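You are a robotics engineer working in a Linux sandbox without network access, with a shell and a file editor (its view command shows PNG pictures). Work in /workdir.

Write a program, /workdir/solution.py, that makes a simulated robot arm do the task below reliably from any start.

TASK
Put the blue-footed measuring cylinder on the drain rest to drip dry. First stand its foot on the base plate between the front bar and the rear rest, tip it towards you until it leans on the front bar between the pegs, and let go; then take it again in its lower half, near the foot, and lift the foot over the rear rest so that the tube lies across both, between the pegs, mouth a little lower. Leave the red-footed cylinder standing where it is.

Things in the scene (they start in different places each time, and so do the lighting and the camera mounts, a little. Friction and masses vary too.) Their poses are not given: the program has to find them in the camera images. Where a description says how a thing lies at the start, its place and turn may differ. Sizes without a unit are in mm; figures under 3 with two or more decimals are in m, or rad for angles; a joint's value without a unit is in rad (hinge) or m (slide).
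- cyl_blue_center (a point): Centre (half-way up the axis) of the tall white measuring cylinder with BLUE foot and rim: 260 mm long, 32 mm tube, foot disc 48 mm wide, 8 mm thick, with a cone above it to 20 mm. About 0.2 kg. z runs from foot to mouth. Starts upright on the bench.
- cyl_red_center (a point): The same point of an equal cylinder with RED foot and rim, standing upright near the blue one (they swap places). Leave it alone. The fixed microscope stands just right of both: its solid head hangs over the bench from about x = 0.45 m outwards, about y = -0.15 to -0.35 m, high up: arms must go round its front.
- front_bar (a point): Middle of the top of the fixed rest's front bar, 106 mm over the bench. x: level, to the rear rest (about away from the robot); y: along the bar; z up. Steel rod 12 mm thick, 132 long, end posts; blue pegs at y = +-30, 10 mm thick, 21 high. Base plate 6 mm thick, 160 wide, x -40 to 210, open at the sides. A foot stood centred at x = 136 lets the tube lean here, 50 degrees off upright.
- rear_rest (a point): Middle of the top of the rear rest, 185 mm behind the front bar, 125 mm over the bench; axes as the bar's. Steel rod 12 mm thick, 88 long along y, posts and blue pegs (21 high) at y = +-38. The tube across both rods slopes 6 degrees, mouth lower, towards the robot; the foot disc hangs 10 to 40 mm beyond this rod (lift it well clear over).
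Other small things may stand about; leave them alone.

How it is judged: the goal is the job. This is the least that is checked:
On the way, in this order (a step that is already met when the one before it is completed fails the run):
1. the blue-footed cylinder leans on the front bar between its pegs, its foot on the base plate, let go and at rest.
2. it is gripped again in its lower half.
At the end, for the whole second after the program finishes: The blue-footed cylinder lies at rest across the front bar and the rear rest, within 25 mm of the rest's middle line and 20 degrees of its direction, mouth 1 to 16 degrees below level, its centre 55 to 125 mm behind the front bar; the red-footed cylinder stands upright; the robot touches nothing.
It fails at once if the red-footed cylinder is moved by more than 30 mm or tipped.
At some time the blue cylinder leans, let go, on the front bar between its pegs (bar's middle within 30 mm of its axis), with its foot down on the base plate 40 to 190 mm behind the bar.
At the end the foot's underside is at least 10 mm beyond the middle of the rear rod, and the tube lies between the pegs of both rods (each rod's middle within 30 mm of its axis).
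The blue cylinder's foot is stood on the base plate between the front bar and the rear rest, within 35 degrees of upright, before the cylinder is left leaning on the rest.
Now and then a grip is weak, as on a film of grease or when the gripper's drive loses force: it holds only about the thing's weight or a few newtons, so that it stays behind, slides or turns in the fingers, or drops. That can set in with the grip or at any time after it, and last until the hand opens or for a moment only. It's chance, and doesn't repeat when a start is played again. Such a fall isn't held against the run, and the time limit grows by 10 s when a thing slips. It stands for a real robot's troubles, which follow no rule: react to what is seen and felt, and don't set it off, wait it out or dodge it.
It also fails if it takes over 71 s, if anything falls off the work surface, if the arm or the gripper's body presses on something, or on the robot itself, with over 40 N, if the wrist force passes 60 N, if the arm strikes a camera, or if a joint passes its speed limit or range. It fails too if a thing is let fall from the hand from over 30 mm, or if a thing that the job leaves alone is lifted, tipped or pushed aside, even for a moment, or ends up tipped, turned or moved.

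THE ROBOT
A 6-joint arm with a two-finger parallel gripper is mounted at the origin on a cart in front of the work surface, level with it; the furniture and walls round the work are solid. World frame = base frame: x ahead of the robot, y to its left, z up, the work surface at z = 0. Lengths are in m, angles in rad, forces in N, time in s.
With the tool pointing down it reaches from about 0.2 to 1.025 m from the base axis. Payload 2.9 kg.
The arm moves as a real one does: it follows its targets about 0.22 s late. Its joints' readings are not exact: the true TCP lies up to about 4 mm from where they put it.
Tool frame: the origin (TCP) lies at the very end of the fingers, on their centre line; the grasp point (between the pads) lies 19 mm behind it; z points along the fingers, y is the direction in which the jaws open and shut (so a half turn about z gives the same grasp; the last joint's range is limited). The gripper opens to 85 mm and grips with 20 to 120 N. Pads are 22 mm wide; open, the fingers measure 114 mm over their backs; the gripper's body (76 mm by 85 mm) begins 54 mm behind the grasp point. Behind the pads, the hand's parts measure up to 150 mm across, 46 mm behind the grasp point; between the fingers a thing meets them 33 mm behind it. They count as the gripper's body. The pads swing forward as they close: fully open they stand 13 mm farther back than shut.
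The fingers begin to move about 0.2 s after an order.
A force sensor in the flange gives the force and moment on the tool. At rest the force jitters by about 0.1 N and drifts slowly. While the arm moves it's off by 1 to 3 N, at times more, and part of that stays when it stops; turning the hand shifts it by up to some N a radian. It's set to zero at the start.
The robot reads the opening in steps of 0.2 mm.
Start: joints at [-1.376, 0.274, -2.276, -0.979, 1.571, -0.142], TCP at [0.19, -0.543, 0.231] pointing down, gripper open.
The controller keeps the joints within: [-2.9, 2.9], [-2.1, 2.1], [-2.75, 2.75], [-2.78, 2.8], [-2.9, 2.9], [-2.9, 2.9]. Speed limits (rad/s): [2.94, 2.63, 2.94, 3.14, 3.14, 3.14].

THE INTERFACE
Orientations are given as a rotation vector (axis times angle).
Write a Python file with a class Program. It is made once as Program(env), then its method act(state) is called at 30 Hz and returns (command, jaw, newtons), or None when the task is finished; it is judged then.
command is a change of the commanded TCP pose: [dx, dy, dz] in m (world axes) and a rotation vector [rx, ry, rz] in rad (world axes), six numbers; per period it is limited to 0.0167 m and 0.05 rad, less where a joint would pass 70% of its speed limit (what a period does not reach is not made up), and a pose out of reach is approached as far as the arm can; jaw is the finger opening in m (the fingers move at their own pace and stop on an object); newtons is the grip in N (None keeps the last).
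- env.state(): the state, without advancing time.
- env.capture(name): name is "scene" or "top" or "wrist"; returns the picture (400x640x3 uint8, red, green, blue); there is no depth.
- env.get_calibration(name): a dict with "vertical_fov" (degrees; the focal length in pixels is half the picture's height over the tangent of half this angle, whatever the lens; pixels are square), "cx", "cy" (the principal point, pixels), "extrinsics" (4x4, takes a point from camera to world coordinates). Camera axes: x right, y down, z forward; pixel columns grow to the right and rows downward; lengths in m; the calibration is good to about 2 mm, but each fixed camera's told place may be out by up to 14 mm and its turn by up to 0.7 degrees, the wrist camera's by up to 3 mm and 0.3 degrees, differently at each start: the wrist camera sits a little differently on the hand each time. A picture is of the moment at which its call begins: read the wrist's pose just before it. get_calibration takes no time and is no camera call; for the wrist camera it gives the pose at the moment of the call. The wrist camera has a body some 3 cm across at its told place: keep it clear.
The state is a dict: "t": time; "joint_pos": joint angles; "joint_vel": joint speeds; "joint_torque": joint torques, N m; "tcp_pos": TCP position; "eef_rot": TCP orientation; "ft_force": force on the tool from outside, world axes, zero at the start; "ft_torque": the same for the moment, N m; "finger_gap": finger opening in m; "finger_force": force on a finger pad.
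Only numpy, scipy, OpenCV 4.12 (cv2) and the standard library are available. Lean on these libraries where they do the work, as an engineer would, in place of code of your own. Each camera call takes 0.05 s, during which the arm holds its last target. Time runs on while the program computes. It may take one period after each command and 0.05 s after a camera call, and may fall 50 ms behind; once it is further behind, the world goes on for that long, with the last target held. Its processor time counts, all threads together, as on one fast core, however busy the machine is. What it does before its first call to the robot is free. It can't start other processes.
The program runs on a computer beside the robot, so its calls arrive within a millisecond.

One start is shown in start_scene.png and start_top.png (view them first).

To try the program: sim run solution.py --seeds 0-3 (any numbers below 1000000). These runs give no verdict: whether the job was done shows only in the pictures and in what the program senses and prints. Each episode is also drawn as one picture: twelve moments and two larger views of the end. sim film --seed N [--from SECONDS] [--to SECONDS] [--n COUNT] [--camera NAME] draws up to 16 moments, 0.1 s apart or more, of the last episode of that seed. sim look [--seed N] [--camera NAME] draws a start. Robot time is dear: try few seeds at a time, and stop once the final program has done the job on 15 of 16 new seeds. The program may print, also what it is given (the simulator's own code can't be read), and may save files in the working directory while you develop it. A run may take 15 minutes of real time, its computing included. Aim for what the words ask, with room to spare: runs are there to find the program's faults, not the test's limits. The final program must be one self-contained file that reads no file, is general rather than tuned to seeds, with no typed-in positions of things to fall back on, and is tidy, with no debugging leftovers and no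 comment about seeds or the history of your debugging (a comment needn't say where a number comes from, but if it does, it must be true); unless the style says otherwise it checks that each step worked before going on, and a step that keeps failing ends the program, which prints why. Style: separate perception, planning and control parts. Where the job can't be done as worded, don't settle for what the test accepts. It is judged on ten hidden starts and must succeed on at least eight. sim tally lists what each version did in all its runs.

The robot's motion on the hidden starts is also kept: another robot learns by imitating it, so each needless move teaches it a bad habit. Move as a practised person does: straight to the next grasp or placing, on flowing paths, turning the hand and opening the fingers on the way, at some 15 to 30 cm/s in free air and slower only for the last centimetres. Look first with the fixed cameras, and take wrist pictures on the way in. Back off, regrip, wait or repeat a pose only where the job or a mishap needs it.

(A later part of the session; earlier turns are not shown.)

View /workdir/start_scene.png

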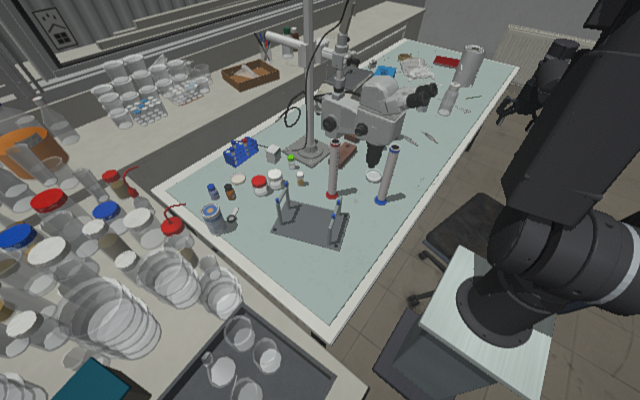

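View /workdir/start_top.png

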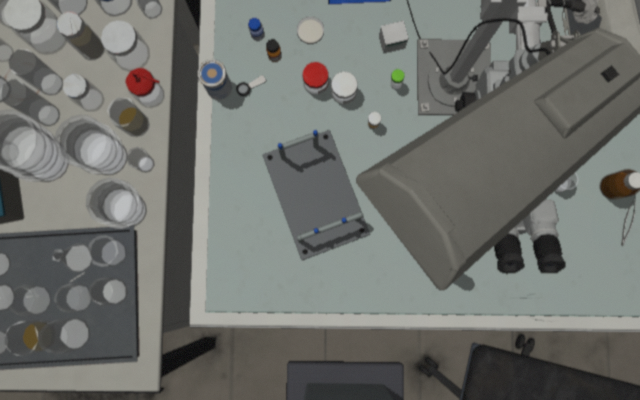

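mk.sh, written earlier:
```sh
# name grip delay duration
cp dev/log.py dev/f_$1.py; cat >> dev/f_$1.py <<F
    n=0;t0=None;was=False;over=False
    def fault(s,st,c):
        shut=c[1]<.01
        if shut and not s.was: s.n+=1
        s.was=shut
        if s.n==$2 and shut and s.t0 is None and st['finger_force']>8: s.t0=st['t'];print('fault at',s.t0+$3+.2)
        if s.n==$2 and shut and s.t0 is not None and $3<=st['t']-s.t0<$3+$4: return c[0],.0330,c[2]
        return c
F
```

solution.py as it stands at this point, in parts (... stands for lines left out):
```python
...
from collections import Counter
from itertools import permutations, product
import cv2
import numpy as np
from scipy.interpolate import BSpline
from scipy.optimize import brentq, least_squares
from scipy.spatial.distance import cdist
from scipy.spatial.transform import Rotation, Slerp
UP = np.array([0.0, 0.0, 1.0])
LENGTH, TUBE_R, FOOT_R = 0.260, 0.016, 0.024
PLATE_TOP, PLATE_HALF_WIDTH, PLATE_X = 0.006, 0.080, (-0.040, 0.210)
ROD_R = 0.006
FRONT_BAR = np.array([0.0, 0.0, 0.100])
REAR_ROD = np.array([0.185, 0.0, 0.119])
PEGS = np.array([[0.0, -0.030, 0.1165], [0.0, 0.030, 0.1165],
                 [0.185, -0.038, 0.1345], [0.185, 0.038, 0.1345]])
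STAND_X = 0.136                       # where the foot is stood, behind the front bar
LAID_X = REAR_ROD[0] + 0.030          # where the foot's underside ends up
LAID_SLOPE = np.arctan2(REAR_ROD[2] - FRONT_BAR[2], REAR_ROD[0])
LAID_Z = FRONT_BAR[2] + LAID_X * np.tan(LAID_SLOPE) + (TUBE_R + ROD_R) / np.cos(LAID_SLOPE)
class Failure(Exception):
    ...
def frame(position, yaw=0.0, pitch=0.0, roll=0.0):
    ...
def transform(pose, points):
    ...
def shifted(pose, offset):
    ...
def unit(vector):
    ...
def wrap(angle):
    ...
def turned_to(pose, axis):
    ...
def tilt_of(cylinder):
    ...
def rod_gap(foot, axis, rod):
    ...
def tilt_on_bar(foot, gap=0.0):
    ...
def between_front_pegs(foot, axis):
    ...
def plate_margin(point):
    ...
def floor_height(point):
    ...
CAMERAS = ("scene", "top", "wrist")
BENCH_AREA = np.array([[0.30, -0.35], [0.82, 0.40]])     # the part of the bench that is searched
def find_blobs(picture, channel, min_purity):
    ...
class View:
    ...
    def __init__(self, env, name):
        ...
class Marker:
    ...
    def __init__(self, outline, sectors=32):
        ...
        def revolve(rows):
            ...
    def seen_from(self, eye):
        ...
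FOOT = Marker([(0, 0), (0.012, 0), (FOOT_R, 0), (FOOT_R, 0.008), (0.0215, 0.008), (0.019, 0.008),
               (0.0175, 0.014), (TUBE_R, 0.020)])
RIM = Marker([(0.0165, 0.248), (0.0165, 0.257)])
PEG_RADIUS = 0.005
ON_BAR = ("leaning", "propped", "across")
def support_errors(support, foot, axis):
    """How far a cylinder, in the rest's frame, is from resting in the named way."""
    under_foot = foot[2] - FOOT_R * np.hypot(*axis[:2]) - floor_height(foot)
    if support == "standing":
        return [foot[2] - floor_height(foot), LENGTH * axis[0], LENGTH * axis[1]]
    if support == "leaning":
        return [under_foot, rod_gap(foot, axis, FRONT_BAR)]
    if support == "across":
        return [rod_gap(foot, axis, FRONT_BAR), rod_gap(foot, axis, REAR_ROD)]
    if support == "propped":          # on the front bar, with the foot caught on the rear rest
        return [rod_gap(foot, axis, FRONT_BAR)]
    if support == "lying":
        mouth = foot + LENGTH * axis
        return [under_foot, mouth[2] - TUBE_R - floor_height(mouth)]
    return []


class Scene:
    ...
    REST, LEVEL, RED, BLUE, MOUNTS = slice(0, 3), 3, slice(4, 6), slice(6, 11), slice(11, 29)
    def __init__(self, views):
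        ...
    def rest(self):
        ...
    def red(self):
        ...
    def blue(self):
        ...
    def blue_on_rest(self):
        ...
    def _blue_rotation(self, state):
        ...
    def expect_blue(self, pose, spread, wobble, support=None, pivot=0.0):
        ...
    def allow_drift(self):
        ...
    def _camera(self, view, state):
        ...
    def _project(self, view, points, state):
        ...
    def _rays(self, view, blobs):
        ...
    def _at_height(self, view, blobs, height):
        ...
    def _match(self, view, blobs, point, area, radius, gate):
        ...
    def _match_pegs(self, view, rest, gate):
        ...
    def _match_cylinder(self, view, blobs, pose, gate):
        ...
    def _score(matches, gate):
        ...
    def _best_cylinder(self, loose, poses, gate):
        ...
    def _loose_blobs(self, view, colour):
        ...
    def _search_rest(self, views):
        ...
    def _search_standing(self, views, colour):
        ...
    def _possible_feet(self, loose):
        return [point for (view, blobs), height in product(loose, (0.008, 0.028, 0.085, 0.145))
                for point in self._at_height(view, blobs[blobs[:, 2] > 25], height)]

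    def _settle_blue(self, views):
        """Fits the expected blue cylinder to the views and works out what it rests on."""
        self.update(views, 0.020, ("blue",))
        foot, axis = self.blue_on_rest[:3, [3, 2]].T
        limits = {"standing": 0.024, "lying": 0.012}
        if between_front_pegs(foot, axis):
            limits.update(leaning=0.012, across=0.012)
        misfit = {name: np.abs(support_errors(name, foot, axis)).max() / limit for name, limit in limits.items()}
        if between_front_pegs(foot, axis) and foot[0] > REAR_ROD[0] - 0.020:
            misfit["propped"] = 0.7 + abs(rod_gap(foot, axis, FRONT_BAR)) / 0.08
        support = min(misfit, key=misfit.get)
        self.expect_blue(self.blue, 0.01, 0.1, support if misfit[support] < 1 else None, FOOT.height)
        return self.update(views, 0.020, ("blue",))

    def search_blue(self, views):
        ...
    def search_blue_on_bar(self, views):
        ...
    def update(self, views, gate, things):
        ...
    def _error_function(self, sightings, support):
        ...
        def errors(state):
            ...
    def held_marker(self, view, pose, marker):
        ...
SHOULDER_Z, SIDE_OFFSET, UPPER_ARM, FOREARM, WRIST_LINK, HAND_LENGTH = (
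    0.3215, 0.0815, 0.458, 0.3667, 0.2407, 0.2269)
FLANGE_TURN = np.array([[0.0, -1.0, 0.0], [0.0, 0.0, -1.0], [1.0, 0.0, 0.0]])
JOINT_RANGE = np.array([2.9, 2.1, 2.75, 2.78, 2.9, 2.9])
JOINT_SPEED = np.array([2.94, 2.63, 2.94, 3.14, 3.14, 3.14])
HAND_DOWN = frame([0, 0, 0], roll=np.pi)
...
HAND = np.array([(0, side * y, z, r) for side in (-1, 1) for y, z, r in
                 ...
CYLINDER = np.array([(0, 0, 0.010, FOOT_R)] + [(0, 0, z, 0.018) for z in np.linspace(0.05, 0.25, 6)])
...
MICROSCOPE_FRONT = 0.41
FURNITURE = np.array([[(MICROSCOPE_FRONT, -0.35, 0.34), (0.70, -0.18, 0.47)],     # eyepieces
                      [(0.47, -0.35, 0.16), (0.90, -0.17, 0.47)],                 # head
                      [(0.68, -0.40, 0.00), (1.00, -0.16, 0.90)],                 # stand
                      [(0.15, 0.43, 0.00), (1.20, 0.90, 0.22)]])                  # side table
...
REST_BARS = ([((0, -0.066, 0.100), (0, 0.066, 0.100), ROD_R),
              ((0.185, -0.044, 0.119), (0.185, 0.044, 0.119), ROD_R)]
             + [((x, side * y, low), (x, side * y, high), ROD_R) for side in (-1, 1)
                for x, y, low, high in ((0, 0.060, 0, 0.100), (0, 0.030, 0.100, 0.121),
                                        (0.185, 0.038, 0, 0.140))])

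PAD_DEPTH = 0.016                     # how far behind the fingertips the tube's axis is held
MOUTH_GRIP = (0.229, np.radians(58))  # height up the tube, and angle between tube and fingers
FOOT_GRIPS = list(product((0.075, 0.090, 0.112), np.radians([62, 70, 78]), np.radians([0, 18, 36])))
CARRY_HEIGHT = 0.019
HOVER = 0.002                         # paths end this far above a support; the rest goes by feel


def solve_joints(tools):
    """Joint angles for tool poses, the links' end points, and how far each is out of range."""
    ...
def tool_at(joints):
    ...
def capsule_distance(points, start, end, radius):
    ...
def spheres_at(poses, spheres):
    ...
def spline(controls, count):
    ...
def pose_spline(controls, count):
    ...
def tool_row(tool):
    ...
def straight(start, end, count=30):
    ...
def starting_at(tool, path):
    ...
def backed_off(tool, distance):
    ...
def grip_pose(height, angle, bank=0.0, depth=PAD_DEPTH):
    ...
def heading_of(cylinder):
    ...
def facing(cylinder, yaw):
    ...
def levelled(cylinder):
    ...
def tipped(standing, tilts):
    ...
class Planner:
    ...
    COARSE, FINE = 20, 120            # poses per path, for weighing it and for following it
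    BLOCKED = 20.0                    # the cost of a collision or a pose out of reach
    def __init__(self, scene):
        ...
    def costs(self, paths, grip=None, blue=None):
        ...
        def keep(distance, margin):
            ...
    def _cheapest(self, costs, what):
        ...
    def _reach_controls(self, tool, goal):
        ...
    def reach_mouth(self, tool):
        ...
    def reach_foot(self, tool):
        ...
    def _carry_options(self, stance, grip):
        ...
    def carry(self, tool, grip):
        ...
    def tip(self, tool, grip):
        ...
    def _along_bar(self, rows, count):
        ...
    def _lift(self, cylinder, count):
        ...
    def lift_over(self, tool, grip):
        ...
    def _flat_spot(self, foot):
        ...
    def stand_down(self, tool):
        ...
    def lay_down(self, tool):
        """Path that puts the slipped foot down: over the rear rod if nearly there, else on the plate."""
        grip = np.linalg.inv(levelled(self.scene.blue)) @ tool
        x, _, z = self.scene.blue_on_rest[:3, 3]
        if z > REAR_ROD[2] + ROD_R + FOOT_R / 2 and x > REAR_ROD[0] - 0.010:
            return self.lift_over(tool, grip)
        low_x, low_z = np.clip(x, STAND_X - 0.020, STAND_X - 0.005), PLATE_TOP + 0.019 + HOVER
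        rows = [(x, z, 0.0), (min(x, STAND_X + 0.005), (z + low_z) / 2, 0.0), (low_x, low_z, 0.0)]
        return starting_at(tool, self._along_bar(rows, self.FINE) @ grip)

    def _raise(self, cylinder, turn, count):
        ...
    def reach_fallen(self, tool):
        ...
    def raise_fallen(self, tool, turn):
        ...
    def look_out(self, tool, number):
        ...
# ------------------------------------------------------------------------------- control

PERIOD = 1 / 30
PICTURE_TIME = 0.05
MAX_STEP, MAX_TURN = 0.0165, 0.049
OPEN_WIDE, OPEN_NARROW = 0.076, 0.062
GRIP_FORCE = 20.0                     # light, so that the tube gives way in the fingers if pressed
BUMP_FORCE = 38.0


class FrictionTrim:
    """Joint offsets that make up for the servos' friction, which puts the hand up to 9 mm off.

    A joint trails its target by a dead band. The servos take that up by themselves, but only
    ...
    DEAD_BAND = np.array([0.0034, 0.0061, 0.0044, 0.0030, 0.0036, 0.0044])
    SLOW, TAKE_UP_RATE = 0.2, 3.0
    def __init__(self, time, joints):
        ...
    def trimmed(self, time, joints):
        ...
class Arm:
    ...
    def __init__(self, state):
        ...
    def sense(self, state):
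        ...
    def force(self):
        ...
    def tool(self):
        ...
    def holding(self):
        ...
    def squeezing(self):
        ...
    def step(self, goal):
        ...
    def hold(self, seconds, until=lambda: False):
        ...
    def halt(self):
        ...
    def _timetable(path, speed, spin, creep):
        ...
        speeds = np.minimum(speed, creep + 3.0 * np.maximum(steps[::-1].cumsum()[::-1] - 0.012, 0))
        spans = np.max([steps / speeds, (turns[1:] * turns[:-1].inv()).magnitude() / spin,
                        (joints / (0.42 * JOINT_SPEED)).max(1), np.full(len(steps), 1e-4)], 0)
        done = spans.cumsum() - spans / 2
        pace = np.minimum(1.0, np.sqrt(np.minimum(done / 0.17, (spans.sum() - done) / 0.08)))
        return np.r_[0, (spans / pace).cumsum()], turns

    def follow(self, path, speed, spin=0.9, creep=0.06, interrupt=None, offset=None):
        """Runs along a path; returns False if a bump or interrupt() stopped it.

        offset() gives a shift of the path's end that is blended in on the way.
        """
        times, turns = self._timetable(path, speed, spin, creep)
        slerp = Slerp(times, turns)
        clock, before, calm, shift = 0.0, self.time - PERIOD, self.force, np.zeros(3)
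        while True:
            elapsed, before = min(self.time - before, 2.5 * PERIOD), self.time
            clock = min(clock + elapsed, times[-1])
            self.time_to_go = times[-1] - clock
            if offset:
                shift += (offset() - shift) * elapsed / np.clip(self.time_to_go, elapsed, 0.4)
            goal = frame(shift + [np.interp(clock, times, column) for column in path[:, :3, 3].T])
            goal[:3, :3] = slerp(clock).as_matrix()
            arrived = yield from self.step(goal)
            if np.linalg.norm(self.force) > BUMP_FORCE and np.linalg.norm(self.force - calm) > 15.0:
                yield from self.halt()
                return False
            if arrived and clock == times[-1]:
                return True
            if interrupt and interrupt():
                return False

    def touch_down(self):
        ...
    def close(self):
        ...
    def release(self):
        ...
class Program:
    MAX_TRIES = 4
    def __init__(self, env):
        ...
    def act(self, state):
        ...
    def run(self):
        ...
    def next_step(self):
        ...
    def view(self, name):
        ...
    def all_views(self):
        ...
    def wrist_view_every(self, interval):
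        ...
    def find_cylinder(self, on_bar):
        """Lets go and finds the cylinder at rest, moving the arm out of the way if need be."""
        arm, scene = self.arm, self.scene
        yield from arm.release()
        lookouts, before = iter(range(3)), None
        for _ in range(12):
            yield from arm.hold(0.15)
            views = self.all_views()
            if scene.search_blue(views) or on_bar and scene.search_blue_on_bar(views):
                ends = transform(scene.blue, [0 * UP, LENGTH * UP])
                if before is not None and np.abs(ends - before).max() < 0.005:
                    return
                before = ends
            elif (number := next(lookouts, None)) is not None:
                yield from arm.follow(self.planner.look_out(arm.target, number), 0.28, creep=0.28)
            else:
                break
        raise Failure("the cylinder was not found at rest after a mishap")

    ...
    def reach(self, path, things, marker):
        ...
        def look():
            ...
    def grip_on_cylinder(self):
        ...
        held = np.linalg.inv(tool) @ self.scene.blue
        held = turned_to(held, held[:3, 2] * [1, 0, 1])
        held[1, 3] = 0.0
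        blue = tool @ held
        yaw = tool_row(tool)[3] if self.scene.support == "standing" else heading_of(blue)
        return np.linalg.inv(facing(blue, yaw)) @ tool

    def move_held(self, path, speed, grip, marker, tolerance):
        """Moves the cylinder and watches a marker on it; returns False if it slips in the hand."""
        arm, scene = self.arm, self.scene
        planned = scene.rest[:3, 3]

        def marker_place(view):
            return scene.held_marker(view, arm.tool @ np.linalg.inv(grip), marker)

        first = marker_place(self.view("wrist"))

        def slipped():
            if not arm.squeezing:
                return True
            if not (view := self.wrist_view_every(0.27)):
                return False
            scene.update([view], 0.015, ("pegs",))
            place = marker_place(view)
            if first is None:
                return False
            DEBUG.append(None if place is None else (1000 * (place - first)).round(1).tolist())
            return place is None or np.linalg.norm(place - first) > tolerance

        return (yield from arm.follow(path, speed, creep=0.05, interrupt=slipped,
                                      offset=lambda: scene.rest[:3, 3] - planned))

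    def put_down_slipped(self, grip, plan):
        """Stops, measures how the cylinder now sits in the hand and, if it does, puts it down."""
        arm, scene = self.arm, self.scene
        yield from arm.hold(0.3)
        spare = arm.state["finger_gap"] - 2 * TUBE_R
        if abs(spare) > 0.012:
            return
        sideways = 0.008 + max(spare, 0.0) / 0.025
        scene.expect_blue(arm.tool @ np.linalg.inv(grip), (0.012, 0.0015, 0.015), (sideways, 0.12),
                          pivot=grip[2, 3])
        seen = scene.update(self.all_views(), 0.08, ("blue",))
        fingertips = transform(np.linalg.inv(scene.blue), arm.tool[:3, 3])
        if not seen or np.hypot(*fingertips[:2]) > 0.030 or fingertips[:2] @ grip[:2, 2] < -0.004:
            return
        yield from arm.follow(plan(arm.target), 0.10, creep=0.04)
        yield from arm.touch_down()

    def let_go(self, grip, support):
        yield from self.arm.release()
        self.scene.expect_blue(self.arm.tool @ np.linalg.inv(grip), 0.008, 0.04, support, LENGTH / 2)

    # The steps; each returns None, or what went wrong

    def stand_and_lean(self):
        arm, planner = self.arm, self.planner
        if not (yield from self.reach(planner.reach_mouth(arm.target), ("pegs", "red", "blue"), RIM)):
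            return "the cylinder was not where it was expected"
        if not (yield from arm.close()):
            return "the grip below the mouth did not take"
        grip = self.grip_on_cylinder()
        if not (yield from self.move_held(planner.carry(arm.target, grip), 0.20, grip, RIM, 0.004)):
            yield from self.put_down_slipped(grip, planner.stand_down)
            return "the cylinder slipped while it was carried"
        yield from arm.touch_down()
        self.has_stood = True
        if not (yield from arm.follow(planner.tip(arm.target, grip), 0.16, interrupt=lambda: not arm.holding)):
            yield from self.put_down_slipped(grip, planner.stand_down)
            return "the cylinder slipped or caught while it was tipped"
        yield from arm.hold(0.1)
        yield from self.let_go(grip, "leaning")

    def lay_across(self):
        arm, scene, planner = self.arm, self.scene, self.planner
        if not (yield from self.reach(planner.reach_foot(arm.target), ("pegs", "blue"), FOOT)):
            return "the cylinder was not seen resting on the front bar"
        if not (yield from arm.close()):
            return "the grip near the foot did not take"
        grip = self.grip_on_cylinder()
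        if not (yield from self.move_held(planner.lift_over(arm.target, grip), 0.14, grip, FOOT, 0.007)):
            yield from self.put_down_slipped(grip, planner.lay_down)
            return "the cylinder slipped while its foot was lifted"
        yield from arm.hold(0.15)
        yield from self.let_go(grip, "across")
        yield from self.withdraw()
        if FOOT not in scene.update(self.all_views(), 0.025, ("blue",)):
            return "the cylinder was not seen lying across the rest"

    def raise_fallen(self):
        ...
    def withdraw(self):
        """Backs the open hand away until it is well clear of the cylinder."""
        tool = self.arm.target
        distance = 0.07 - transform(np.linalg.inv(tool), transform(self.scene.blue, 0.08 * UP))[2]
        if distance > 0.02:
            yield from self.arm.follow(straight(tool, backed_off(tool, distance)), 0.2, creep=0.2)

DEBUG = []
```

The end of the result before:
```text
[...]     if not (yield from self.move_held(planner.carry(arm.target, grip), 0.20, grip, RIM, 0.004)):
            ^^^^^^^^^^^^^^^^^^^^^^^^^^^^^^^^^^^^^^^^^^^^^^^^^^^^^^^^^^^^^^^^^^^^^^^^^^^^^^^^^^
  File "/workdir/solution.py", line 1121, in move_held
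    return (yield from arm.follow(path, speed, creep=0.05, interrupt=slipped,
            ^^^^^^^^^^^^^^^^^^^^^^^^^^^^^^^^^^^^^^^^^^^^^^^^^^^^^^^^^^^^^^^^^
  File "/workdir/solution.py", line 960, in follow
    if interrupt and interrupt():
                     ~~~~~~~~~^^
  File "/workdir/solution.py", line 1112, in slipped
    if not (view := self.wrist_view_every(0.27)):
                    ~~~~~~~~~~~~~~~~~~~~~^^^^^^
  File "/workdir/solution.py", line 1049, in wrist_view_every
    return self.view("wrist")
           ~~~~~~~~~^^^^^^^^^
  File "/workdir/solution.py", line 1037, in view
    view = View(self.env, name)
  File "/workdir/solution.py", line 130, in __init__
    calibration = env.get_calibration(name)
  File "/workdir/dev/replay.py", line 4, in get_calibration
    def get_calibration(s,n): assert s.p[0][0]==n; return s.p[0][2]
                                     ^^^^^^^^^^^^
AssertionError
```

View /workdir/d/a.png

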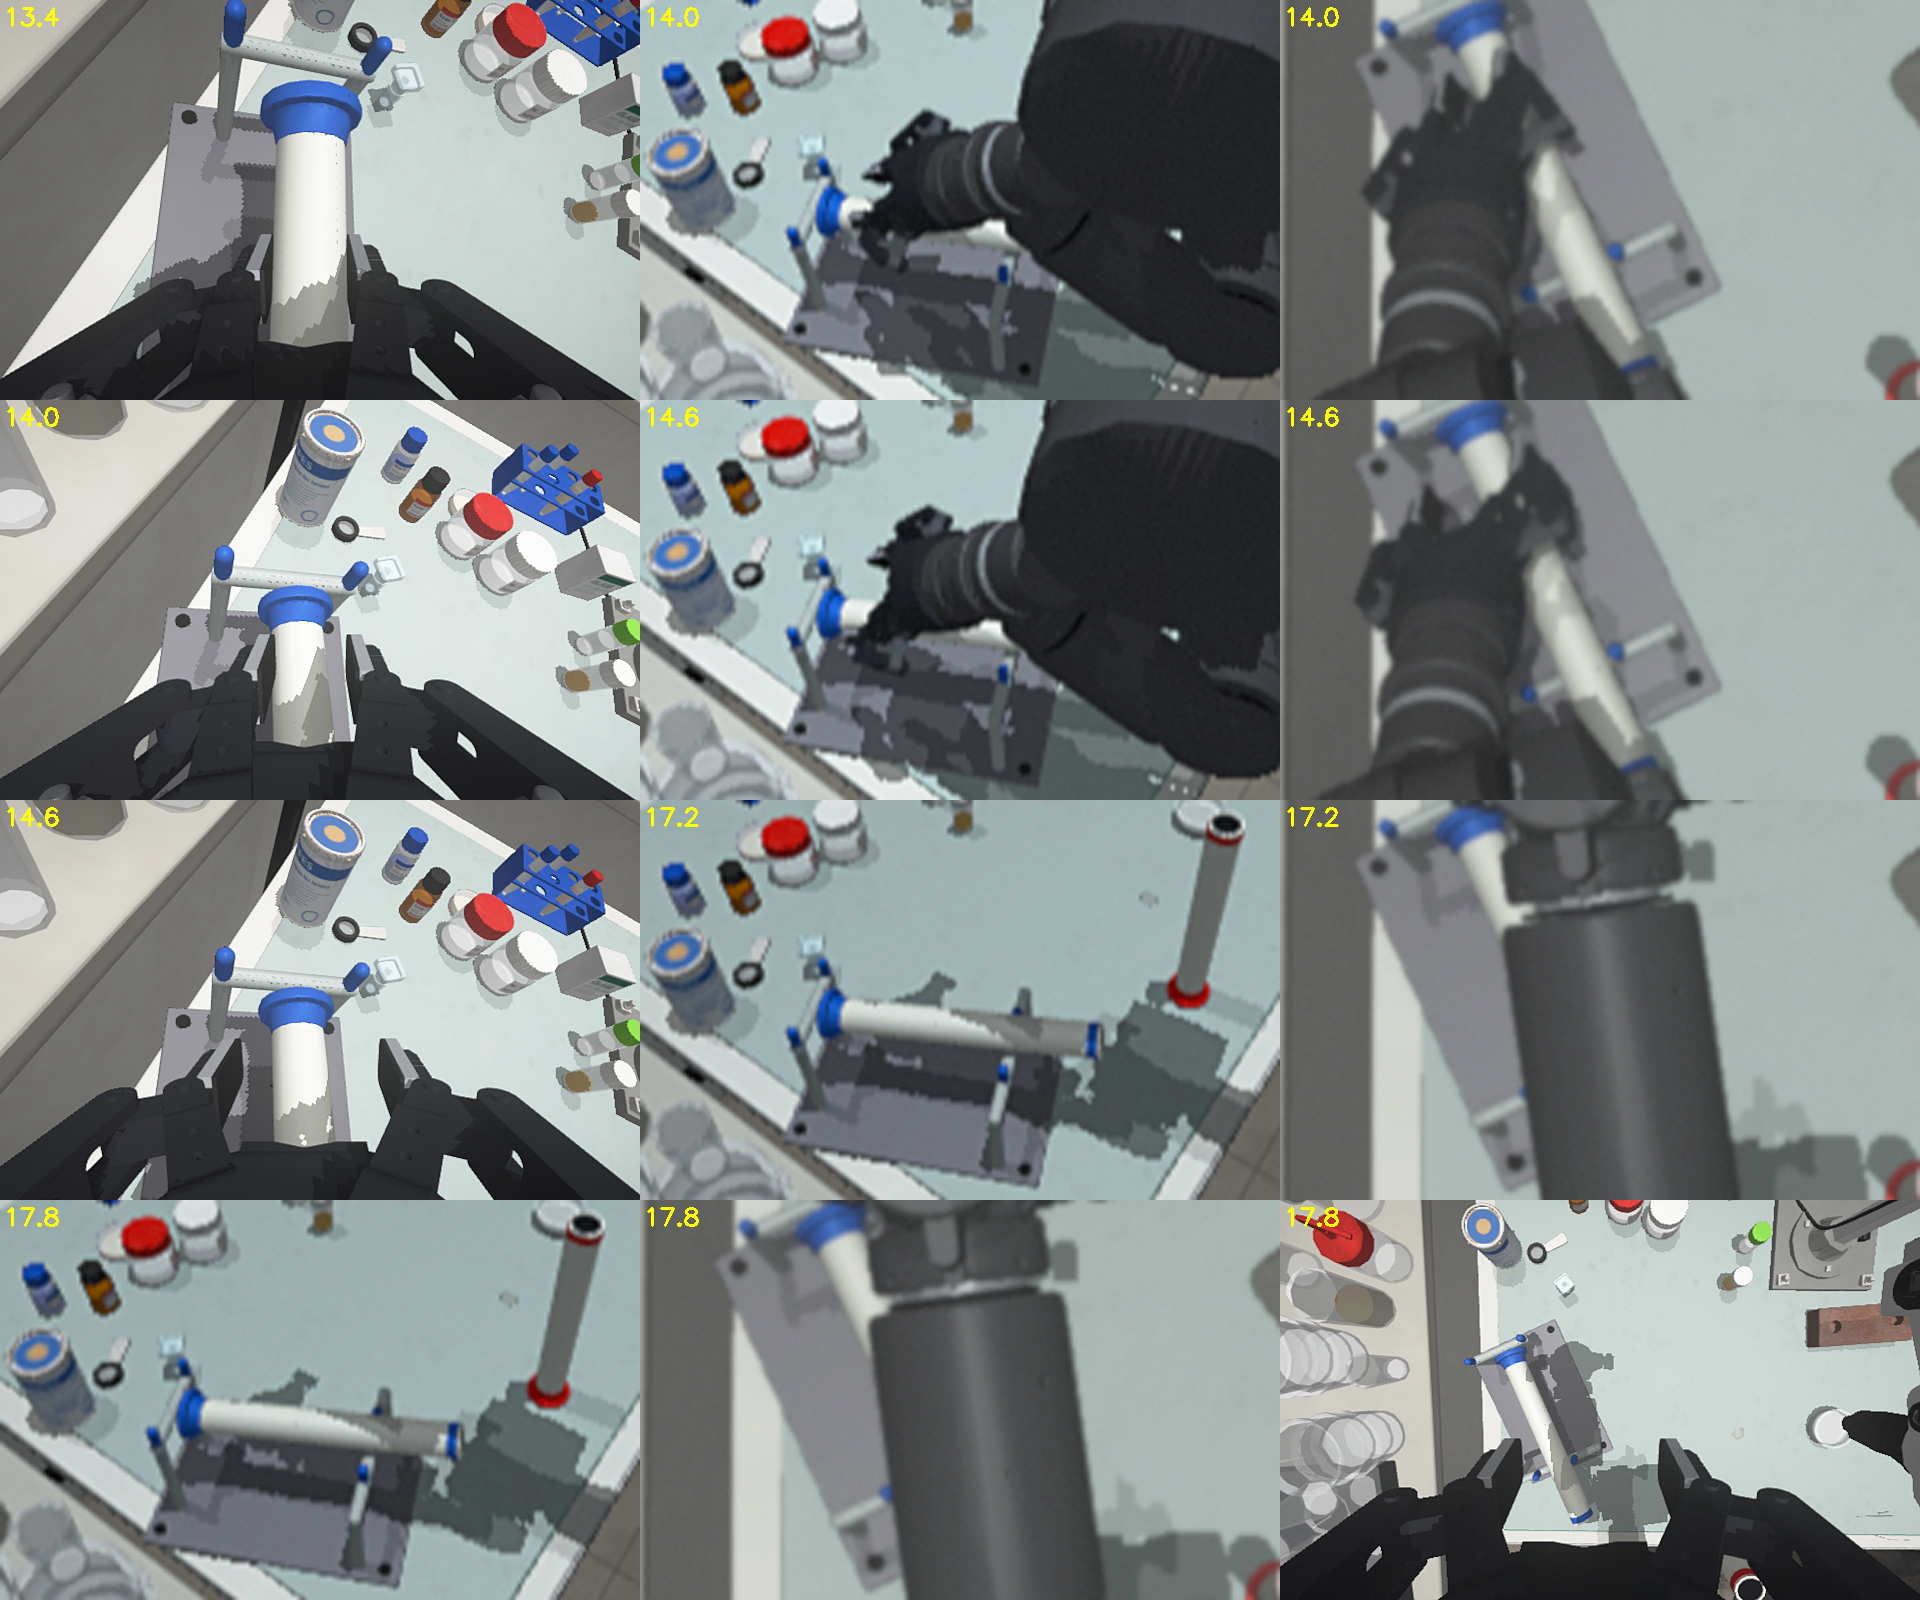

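```bash
cd /workdir; python3 - <<'E'
from dev.replay import *
for i,T in (('5095',4.6),('3611',13.5)):
  P,e=replay(i,T);sc=P.scene;pics=load(i)[1]
  for k,p in enumerate(pics):
    if p[0]=='scene' and p[1]>T:
        e=REnv(pics[k:k+3]);V=[S.View(e,n) for n in S.CAMERAS]
        r=sc.search_blue(V);print(round(p[1],1),r,sc.support,sc.blue_on_rest[:3,[3,2]].T.ravel(),[sc._loose_blobs(v,'blue').astype(int).tolist() for v in V[:2]],len(V[2].blobs['blue']))
        if i=='3611': print('    bar',sc.search_blue_on_bar(V),sc.support,sc.blue_on_rest[:3,[3,2]].T.ravel())
E
wc solution.py
```

```text
6.7 True standing [ 0.039  -0.29    0.0001 -0.0005  0.0018  1.    ] [[[329, 148, 17], [227, 157, 306], [328, 192, 57]], []] 4
7.0 True standing [ 0.0464 -0.3161  0.0006  0.0008 -0.002   1.    ] [[[330, 136, 20], [227, 157, 304], [328, 191, 59]], []] 4
7.3 False None [ 0.0419 -0.2989  0.0026 -0.0199  0.0949  0.9953] [[[329, 147, 18], [227, 157, 304], [328, 192, 57]], []] 4
9.7 True standing [ 0.0415 -0.3003 -0.0003  0.0003 -0.0011  1.    ] [[[329, 145, 18], [328, 191, 58]], []] 8
10.0 True standing [ 0.0396 -0.2913  0.0003 -0.0011  0.0059  1.    ] [[[330, 142, 18], [328, 191, 61]], []] 8
10.3 True standing [ 0.0418 -0.3019  0.0005  0.0003 -0.001   1.    ] [[[330, 139, 21], [328, 191, 56]], []] 9
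10.7 True standing [ 0.0416 -0.3047 -0.      0.0002 -0.0042  1.    ] [[[330, 142, 18], [328, 191, 60]], []] 8
24.4 True across [ 0.2176  0.0026  0.1445 -0.9947  0.002  -0.1026] [[[249, 222, 104], [330, 245, 38]], [[223, 138, 175]]] 4
14.0 False None [ 0.1883 -0.017   0.1103  0.7839 -0.5574 -0.2736] [[[247, 226, 115]], [[217, 136, 190]]] 8
    bar True across [ 0.179  -0.0094  0.1408 -0.9935  0.0466 -0.1035]
16.5 False across [ 0.179  -0.0094  0.1408 -0.9935  0.0466 -0.1035] [[], [[227, 142, 4], [259, 232, 27]]] 9
    bar False across [ 0.179  -0.0094  0.1408 -0.9935  0.0466 -0.1035]
18.8 True leaning [ 0.1673 -0.0144  0.0268 -0.8603  0.0561  0.5067] [[[320, 239, 32], [255, 246, 109]], [[224, 146, 125]]] 8
    bar True leaning [ 0.1675 -0.0145  0.0268 -0.8603  0.0565  0.5066]
19.1 True leaning [ 0.1676 -0.0144  0.0267 -0.8604  0.057   0.5065] [[[320, 239, 31], [255, 246, 108]], [[225, 145, 132]]] 8
    bar True leaning [ 0.1677 -0.0145  0.0267 -0.8604  0.0575  0.5064]
25.2 True propped [ 0.2147  0.0021  0.1457 -0.9939  0.0037 -0.1101] [[[233, 227, 107], [317, 248, 15]], [[205, 120, 174], [259, 232, 55]]] 9
    bar True across [ 0.2152  0.0015  0.1443 -0.9946  0.0072 -0.1033]
 1202  6831 58030 solution.py
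```

```bash
cd /workdir; python3 - <<'E'
from dev.replay import *
o=S.Scene._error_function
def f(s,si,su):
    e=o(s,si,su)
    if len({x[0].camera for x in si})>1 or si[0][0].camera<2: print([(x[0].camera,x[1],x[2][2].round(2),x[3].round(),x[4].round(1)) for x in si if x[1]=='blue'],s.blue_on_rest[:3,[3,2]].T.ravel())
    return e
P,e=replay('3611',14.3);print(P.scene.blue_on_rest[:3,[3,2]].T.ravel(),np.linalg.inv(P.scene.blue)@P.arm.tool[:,3])
S.Scene._error_function=f
P,e=replay('3611',14.3)
E
```

```text
[ 0.1751 -0.0036  0.1567 -0.9826  0.0372 -0.1819] [-0.0034 -0.0016  0.0412  1.    ]
[(0, 'blue', np.float64(0.01), array([282., 214.]), np.float64(1.0)), (0, 'blue', np.float64(0.25), array([275., 164.]), np.float64(1.1)), (1, 'blue', np.float64(0.01), array([308., 135.]), np.float64(2.3))] [ 0.122  -0.1778  0.      0.      0.      1.    ]
[(0, 'blue', np.float64(0.01), array([247., 227.]), np.float64(1.0)), (1, 'blue', np.float64(0.01), array([217., 136.]), np.float64(1.8)), (2, 'blue', np.float64(0.01), array([313., 180.]), np.float64(8.4))] [ 0.197  -0.0002  0.1724 -0.9773  0.0011 -0.2117]
```

```bash
cd /workdir; python3 - <<'E'
s=open('solution.py').read()
def rep(a,b):
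    global s
    assert s.count(a)==1,a
    s=s.replace(a,b)
def between(a,b,new):
    global s
    i=s.index(a);j=s.index(b,i) if b else len(s);s=s[:i]+new+s[j:]
rep("if z > REAR_ROD[2] + ROD_R + FOOT_R / 2 and x > REAR_ROD[0] - 0.010:\n            return self.lift_over(tool, grip)",
"""if z > REAR_ROD[2] and x > REAR_ROD[0] + 0.005:
            if grip[2, 3] > 0.055:
                return self.lift_over(tool, grip)
            return straight(tool, shifted(tool, -max(z - LAID_Z, 0.002) * UP))""")
rep("over the rear rod if nearly there, else on the plate","on the rear rod if it is past it, else on the plate")
rep("rows = [(x, z, 0.0), (min(x, STAND_X + 0.005), (z + low_z) / 2, 0.0), (low_x, low_z, 0.0)]","rows = [(x, z, 0.0), (min(x, STAND_X + 0.005), z, 0.0), (low_x, low_z, 0.0)]")
rep("(0.008, 0.028, 0.085, 0.145)","(0.008, 0.028, 0.085, 0.118, 0.145)")
between("        limits = {","        self.expect_blue(self.blue, 0.01",'''        limits = {"standing": 0.024, "lying": 0.012}
        if between_front_pegs(foot, axis):
            limits["across" if foot[0] > REAR_ROD[0] + 0.012 else "propped"] = 0.020
            if foot[2] < 0.040:
                limits = {"leaning": 0.015, "lying": 0.012}
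        misfit = {name: np.abs(support_errors(name, foot, axis)).max() / limit
                  for name, limit in limits.items()}
        support = min(misfit, key=misfit.get)
''')
rep("# on the front bar, with the foot caught on the rear rest","# on the front bar, with the foot caught against the rear rod")
between("        lookouts, before =","        raise Failure(\"the cylinder was not found at rest",'''        for lookout in range(4):
            before, misses = None, 0
            for _ in range(20):
                yield from arm.hold(0.15)
                views = self.all_views()
                found = scene.search_blue(views) or on_bar and scene.search_blue_on_bar(views)
                ends = transform(scene.blue, [0 * UP, LENGTH * UP]) if found else None
                if found and before is not None and np.abs(ends - before).max() < 0.005:
                    return
                before, misses = ends, 0 if found else misses + 1
                if misses == 3:
                    break
            if lookout < 3:
                yield from arm.follow(self.planner.look_out(arm.target, lookout), 0.28, creep=0.28)
''')
rep('''        yield from arm.follow(plan(arm.target), 0.10, creep=0.04)
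        yield from arm.touch_down()
''','''        if (yield from arm.follow(plan(arm.target), 0.08, creep=0.04, bump=12.0)):
            yield from arm.touch_down()
''')
rep("creep=0.06, interrupt=None, offset=None):","creep=0.06, bump=BUMP_FORCE, interrupt=None, offset=None):")
rep("if np.linalg.norm(self.force) > BUMP_FORCE and np.linalg.norm(self.force - calm) > 15.0:","if np.linalg.norm(self.force - calm) > bump and np.linalg.norm(self.force) > np.linalg.norm(calm):")
rep("BUMP_FORCE = 38.0","BUMP_FORCE = 30.0                     # a rise in wrist force that stops a move")
open('solution.py','w').write(s)
E
bash dev/mk.sh f 2 1.55 99; bash dev/mk.sh t 1 1.0 99; sed -i 's/,.0330,/,.04,/' dev/f_t.py; cat >> dev/f_t.py <<'E'
    _act=act
    def act(s,st):
        if s.t0 is not None and s.n==1 and st['t']-s.t0<1.75:
            st=dict(st,finger_gap=.0314,finger_force=22.);s.p.last_picture=st['t']
        return s._act(st)
E
for a in f:13 t:5; do (sim run dev/f_${a%:*}.py --seeds ${a#*:} | cut -c1-170 | grep -v "run$") ; done
```

```text
seed 13: stopped at 15.46 s: the arm or the gripper's body pressed on something with over 40 N (gripper body on cyl_blue_c0) (15.46 s)
  peaks (forces smoothed over 0.04 s; joint_speed as a share of its limit): {'wrist_N': 29.96, 'joint_speed': 0.46}
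  printed:
    ID 3611
    fault at 13.5333
seed 13 drawn, picture: /workdir/pics/film_33_13.png
seed 5: ran (9.15 s, 0.17 s of it while the program computed)
  peaks (forces smoothed over 0.04 s; joint_speed as a share of its limit): {'wrist_N': 3.87, 'joint_speed': 0.28}
  printed:
    ID 4584
    fault at 5.8833
    At 6.9 s the cylinder slipped while it was carried; looking at the cylinder again.
    Giving up: no clear path to the fallen cylinder.
    end 7.6333 lying [-0.0612 -0.1789  0.0241] [ 0.7188  0.6951 -0.0082] []
seed 5 drawn, picture: /workdir/pics/film_34_5.png
```

```bash
cd /workdir; python3 -c "
from dev.u import *
trace('3611',13.5,16,2)"; sim film --seed 13 --from 13.4 --to 15.45 --n 8 --camera wrist
```

View /workdir/pics/film_34_5.png

```text
13.53 [607.5 249.4 136.7] [25.3 12.6  4. ] F [ 0.4 -2.1 -2.8] M [-0.01  0.61  0.02] 31.2 22.6
13.65 [620.4 255.9 139.3] [17.1  8.2 -1.2] F [ 0.4 -1.7 -0.9] M [-0.03  0.45  0.04] 32.9 0.0
13.72 [626.2 258.9 140.9] [11.2  5.1 -2.8] F [ 0.4 -2.   0.1] M [-0.03  0.41  0.05] 32.9 0.0
13.78 [630.8 260.9 140.8] [ 6.6  3.1 -2.7] F [ 1.8 -1.4 -0.4] M [-0.    0.42  0.04] 32.9 0.0
13.85 [633.9 262.1 140.6] [ 3.5  2.  -2.5] F [ 1.5 -1.9 -0.6] M [-0.05  0.42  0.05] 32.9 0.0
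13.92 [635.8 262.9 140.3] [ 1.7  1.1 -2.2] F [ 0.1 -1.9 -0.6] M [-0.03  0.44  0.05] 32.9 0.0
13.98 [636.9 263.7 140.3] [ 0.2  0.2 -2.2] F [ 0.2 -1.9 -0.5] M [-0.03  0.44  0.04] 32.9 0.0
14.20 [637.9 265.1 140.5] [-2.1 -1.7 -2.5] F [ 0.5 -2.  -0.9] M [-0.04  0.43  0.05] 32.9 0.0
14.27 [637.9 265.2 140.6] [-4.4 -2.7 -3. ] F [ 0.6 -2.7 -0.4] M [-0.05  0.44  0.05] 32.9 0.0
14.33 [637.9 265.2 140.6] [-7.6 -4.  -3.8] F [ 0.3 -2.6 -0.8] M [-0.05  0.43  0.04] 32.9 0.0
14.40 [637.7 265.1 141.6] [-11.4  -5.5  -6.3] F [ 1.6 -1.6 -0.4] M [-0.02  0.38  0.06] 32.9 0.0
14.47 [635.9 264.5 142.5] [-13.9  -6.5  -9.5] F [ 1.6 -1.9 -0.8] M [-0.01  0.36  0.06] 32.9 0.0
14.53 [632.2 263.3 140.5] [-14.4  -7.  -10.4] F [ 2.1 -1.8 -1. ] M [-0.02  0.36  0.03] 32.9 0.1
14.60 [627.9 261.3 136.8] [-13.9  -6.5 -10.1] F [ 2.3 -2.4 -1.9] M [-0.02  0.41  0.07] 32.9 0.0
14.67 [623.7 258.9 133.5] [-13.3  -5.5 -10.5] F [ 1.4 -1.9 -0.3] M [-0.04  0.38  0.05] 32.9 0.0
14.73 [619.6 256.8 130.2] [-12.5  -4.6 -11.2] F [ 0.5 -2.1  0.5] M [-0.07  0.44  0.05] 32.9 0.0
14.80 [615.5 254.7 126.1] [-11.5  -3.7 -11.4] F [ 0.9 -2.   0. ] M [-0.07  0.4   0.02] 32.9 0.1
14.87 [611.9 253.  121.3] [-10.6  -3.1 -11. ] F [ 0.5 -1.5 -1. ] M [-0.01  0.41  0.02] 32.9 0.0
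14.93 [608.8 251.6 118.3] [-10.   -2.8 -12.5] F [ 0.9 -2.4  0.1] M [-0.03  0.36  0.04] 32.9 0.1
15.00 [605.9 250.5 115.1] [ -9.4  -2.8 -14. ] F [ 1.5 -1.2 -0.1] M [0.   0.35 0.05] 32.9 0.1
15.07 [603.1 249.5 111. ] [ -8.6  -2.7 -14.8] F [ 1.8 -2.9  2.3] M [-0.12  0.01 -0.04] 32.9 1.3
15.13 [600.6 248.2 106.6] [ -7.8  -2.1 -15.1] F [ 3.1 -2.4  5.5] M [-0.27 -0.45 -0.14] 32.9 3.3
15.20 [598.9 246.4 102.5] [ -7.4  -0.9 -15.5] F [ 2.2 -5.4  6.6] M [-0.59 -0.57 -0.32] 32.9 4.4
15.27 [597.5 245.8  98.2] [ -7.1  -0.8 -15.8] F [ 2.6 -3.1  2.7] M [-0.17  0.07 -0.03] 32.9 0.9
15.33 [594.8 245.4  93.1] [ -5.3  -0.8 -15.1] F [ 1.6 -1.4  1.2] M [0.05 0.27 0.06] 32.9 0.0
15.40 [592.4 244.2  88.5] [0. 0. 0.] F [ 2.2 -8.8 11. ] M [-1.33 -0.5  -0.56] 32.9 0.0
picture: /workdir/pics/part_2_13.png
```

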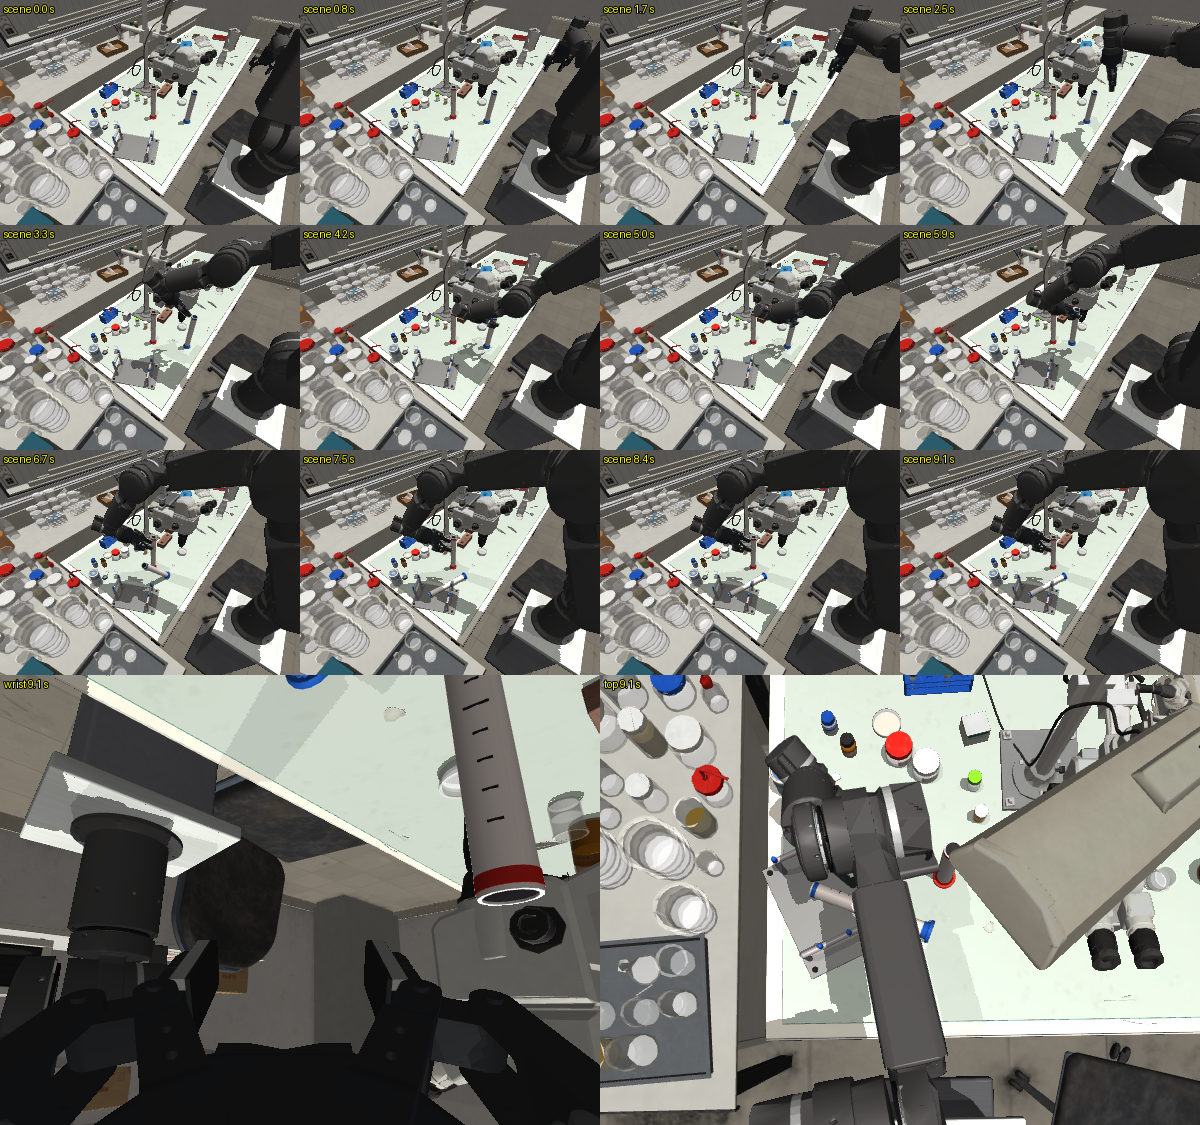

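```bash
cd /workdir; python3 - <<'E'
s=open('solution.py').read()
def rep(a,b):
    global s
    assert s.count(a)==1,a
    s=s.replace(a,b)
def between(a,b,new):
    global s
    i=s.index(a);j=s.index(b,i) if b else len(s);s=s[:i]+new+s[j:]
between("    def move_held","    def let_go",'''    def slip_watch(self, grip, marker, tolerance, interval):
        """A check that says whether a marker on the held cylinder has since moved in the hand."""
        def place(view):
            return self.scene.held_marker(view, self.arm.tool @ np.linalg.inv(grip), marker)

        first = place(self.view("wrist"))

        def slipped():
            if not (view := self.wrist_view_every(interval)):
                return False
            self.scene.update([view], 0.015, ("pegs",))
            now = place(view)
            return first is not None and (now is None or np.linalg.norm(now - first) > tolerance)

        return slipped

    def move_held(self, path, speed, grip, marker, tolerance):
        """Takes the cylinder along a path to the rest; returns False if it slips or catches."""
        arm, scene = self.arm, self.scene
        planned, slipped = scene.rest[:3, 3], self.slip_watch(grip, marker, tolerance, 0.27)
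        return (yield from arm.follow(path, speed, creep=0.05,
                                      interrupt=lambda: not arm.squeezing or slipped(),
                                      offset=lambda: scene.rest[:3, 3] - planned))

    def put_down_slipped(self, grip, marker, plan):
        """Stops, measures how the cylinder now sits in the hand and, if it does, puts it down."""
        arm, scene = self.arm, self.scene
        yield from arm.hold(0.3)
        spare = arm.state["finger_gap"] - 2 * TUBE_R
        if abs(spare) > 0.012 or arm.state["finger_force"] < 0.2:
            return
        sideways = 0.008 + max(spare, 0.0) / 0.025
        scene.expect_blue(arm.tool @ np.linalg.inv(grip), (0.012, 0.0015, 0.015), (sideways, 0.12),
                          pivot=grip[2, 3])
        if marker not in scene.update(self.all_views(), 0.08, ("blue",)):
            return
        rests_on_something = self.slip_watch(np.linalg.inv(scene.blue) @ arm.tool, marker, 0.006, 0.12)
        if (yield from arm.follow(plan(arm.target), 0.06, creep=0.04, bump=9.0, interrupt=rests_on_something)):
            yield from arm.touch_down()

''')
s=s.replace("put_down_slipped(grip, planner.stand_down)","put_down_slipped(grip, RIM, planner.stand_down)").replace("put_down_slipped(grip, planner.lay_down)","put_down_slipped(grip, FOOT, planner.lay_down)")
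rep("\nDEBUG = []\n","")
rep("np.radians([62, 70, 78])","np.radians([66, 72, 79])")
open('solution.py','w').write(s)
E
cat > dev/ly.py <<'E'
from dev.replay import *
P,e=replay('4584',4.5);sc=P.scene;pl=P.planner;tool=load('4584')[0][-1][1]
sc.expect_blue(sc.rest@S.turned_to(S.frame([-0.0612,-0.1789,0.0241]),S.unit(np.array([0.7188,0.6951,-0.0082]))),.01,.01,'lying')
blue=S.levelled(sc.blue);print(blue[:3,3],sc.red[:3,3],S.heading_of(blue))
for h,a,f in S.product((.229,.19,.15),(62,85),(0,np.pi)):
    g=S.grip_pose(h,np.radians(a),depth=.007)@S.frame([0,0,0],f);p=S.pose_spline(pl._reach_controls(tool,blue@g),20)@S.HAND_DOWN
    rs=[pl._raise(blue,t,20)@g for t in np.radians([0,-60,60,-120,120,170])]
    print(h,a,round(f),pl.costs([p]).round(1),S.solve_joints(p)[2].max().round(2),pl.costs(rs,g).round(1),[float(S.solve_joints(r)[2].max().round(2)) for r in rs])
E
python3 -m dev.ly
```

```text
[0.5203 0.0168 0.0232] [ 0.6382 -0.0129 -0.0009] -1.939514638701479
0.229 62 0 [29.5] -0.48 [32.  64.  32.1 48.6  9.4  9.5] [-0.14, 0.32, -0.26, 0.27, -0.24, -0.21]
0.229 62 3 [29.4] -0.55 [32.  64.  32.1 28.1 44.4 41.3] [-0.14, 0.32, -0.0, 0.27, 0.25, 0.25]
0.229 85 0 [0.9] -0.49 [27.8 64.9 34.2 51.6 28.6 28.5] [0.0, 0.33, -0.22, 0.36, -0.23, -0.23]
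0.229 85 3 [2.7] -0.59 [27.8 64.9 34.2 51.2 49.  49. ] [0.0, 0.33, 0.22, 0.36, 0.26, 0.26]
0.19 62 0 [1.4] -0.52 [31.2 65.5 32.  49.8 26.2 28.4] [-0.12, 0.39, -0.23, 0.34, -0.23, -0.2]
0.19 62 3 [26.4] -0.56 [31.2 65.5 32.  29.3 46.7 48.8] [-0.12, 0.39, -0.0, 0.34, 0.25, 0.25]
0.19 85 0 [0.7] -0.5 [27.5 65.5 40.6 62.2 31.3 28.4] [0.0, 0.39, -0.21, 0.35, -0.22, -0.22]
0.19 85 3 [0.6] -0.54 [27.5 65.5 40.6 61.7 51.8 48.9] [0.0, 0.39, 0.22, 0.35, 0.26, 0.26]
0.15 62 0 [1.1] -0.54 [27.6 65.4 40.5 51.6 32.6 31.1] [-0.11, 0.33, -0.22, 0.39, -0.22, -0.2]
0.15 62 3 [1.] -0.57 [27.6 65.4 40.5 51.1 53.1 51.6] [-0.11, 0.33, -0.0, 0.39, 0.25, 0.25]
0.15 85 0 [25.9] -0.47 [30.9 78.8 40.6 77.  39.4 29.2] [0.0, 0.36, -0.21, 0.38, -0.22, -0.22]
0.15 85 3 [25.8] -0.47 [30.9 78.8 40.6 76.5 59.9 49.7] [0.0, 0.36, 0.22, 0.38, 0.26, 0.26]
```

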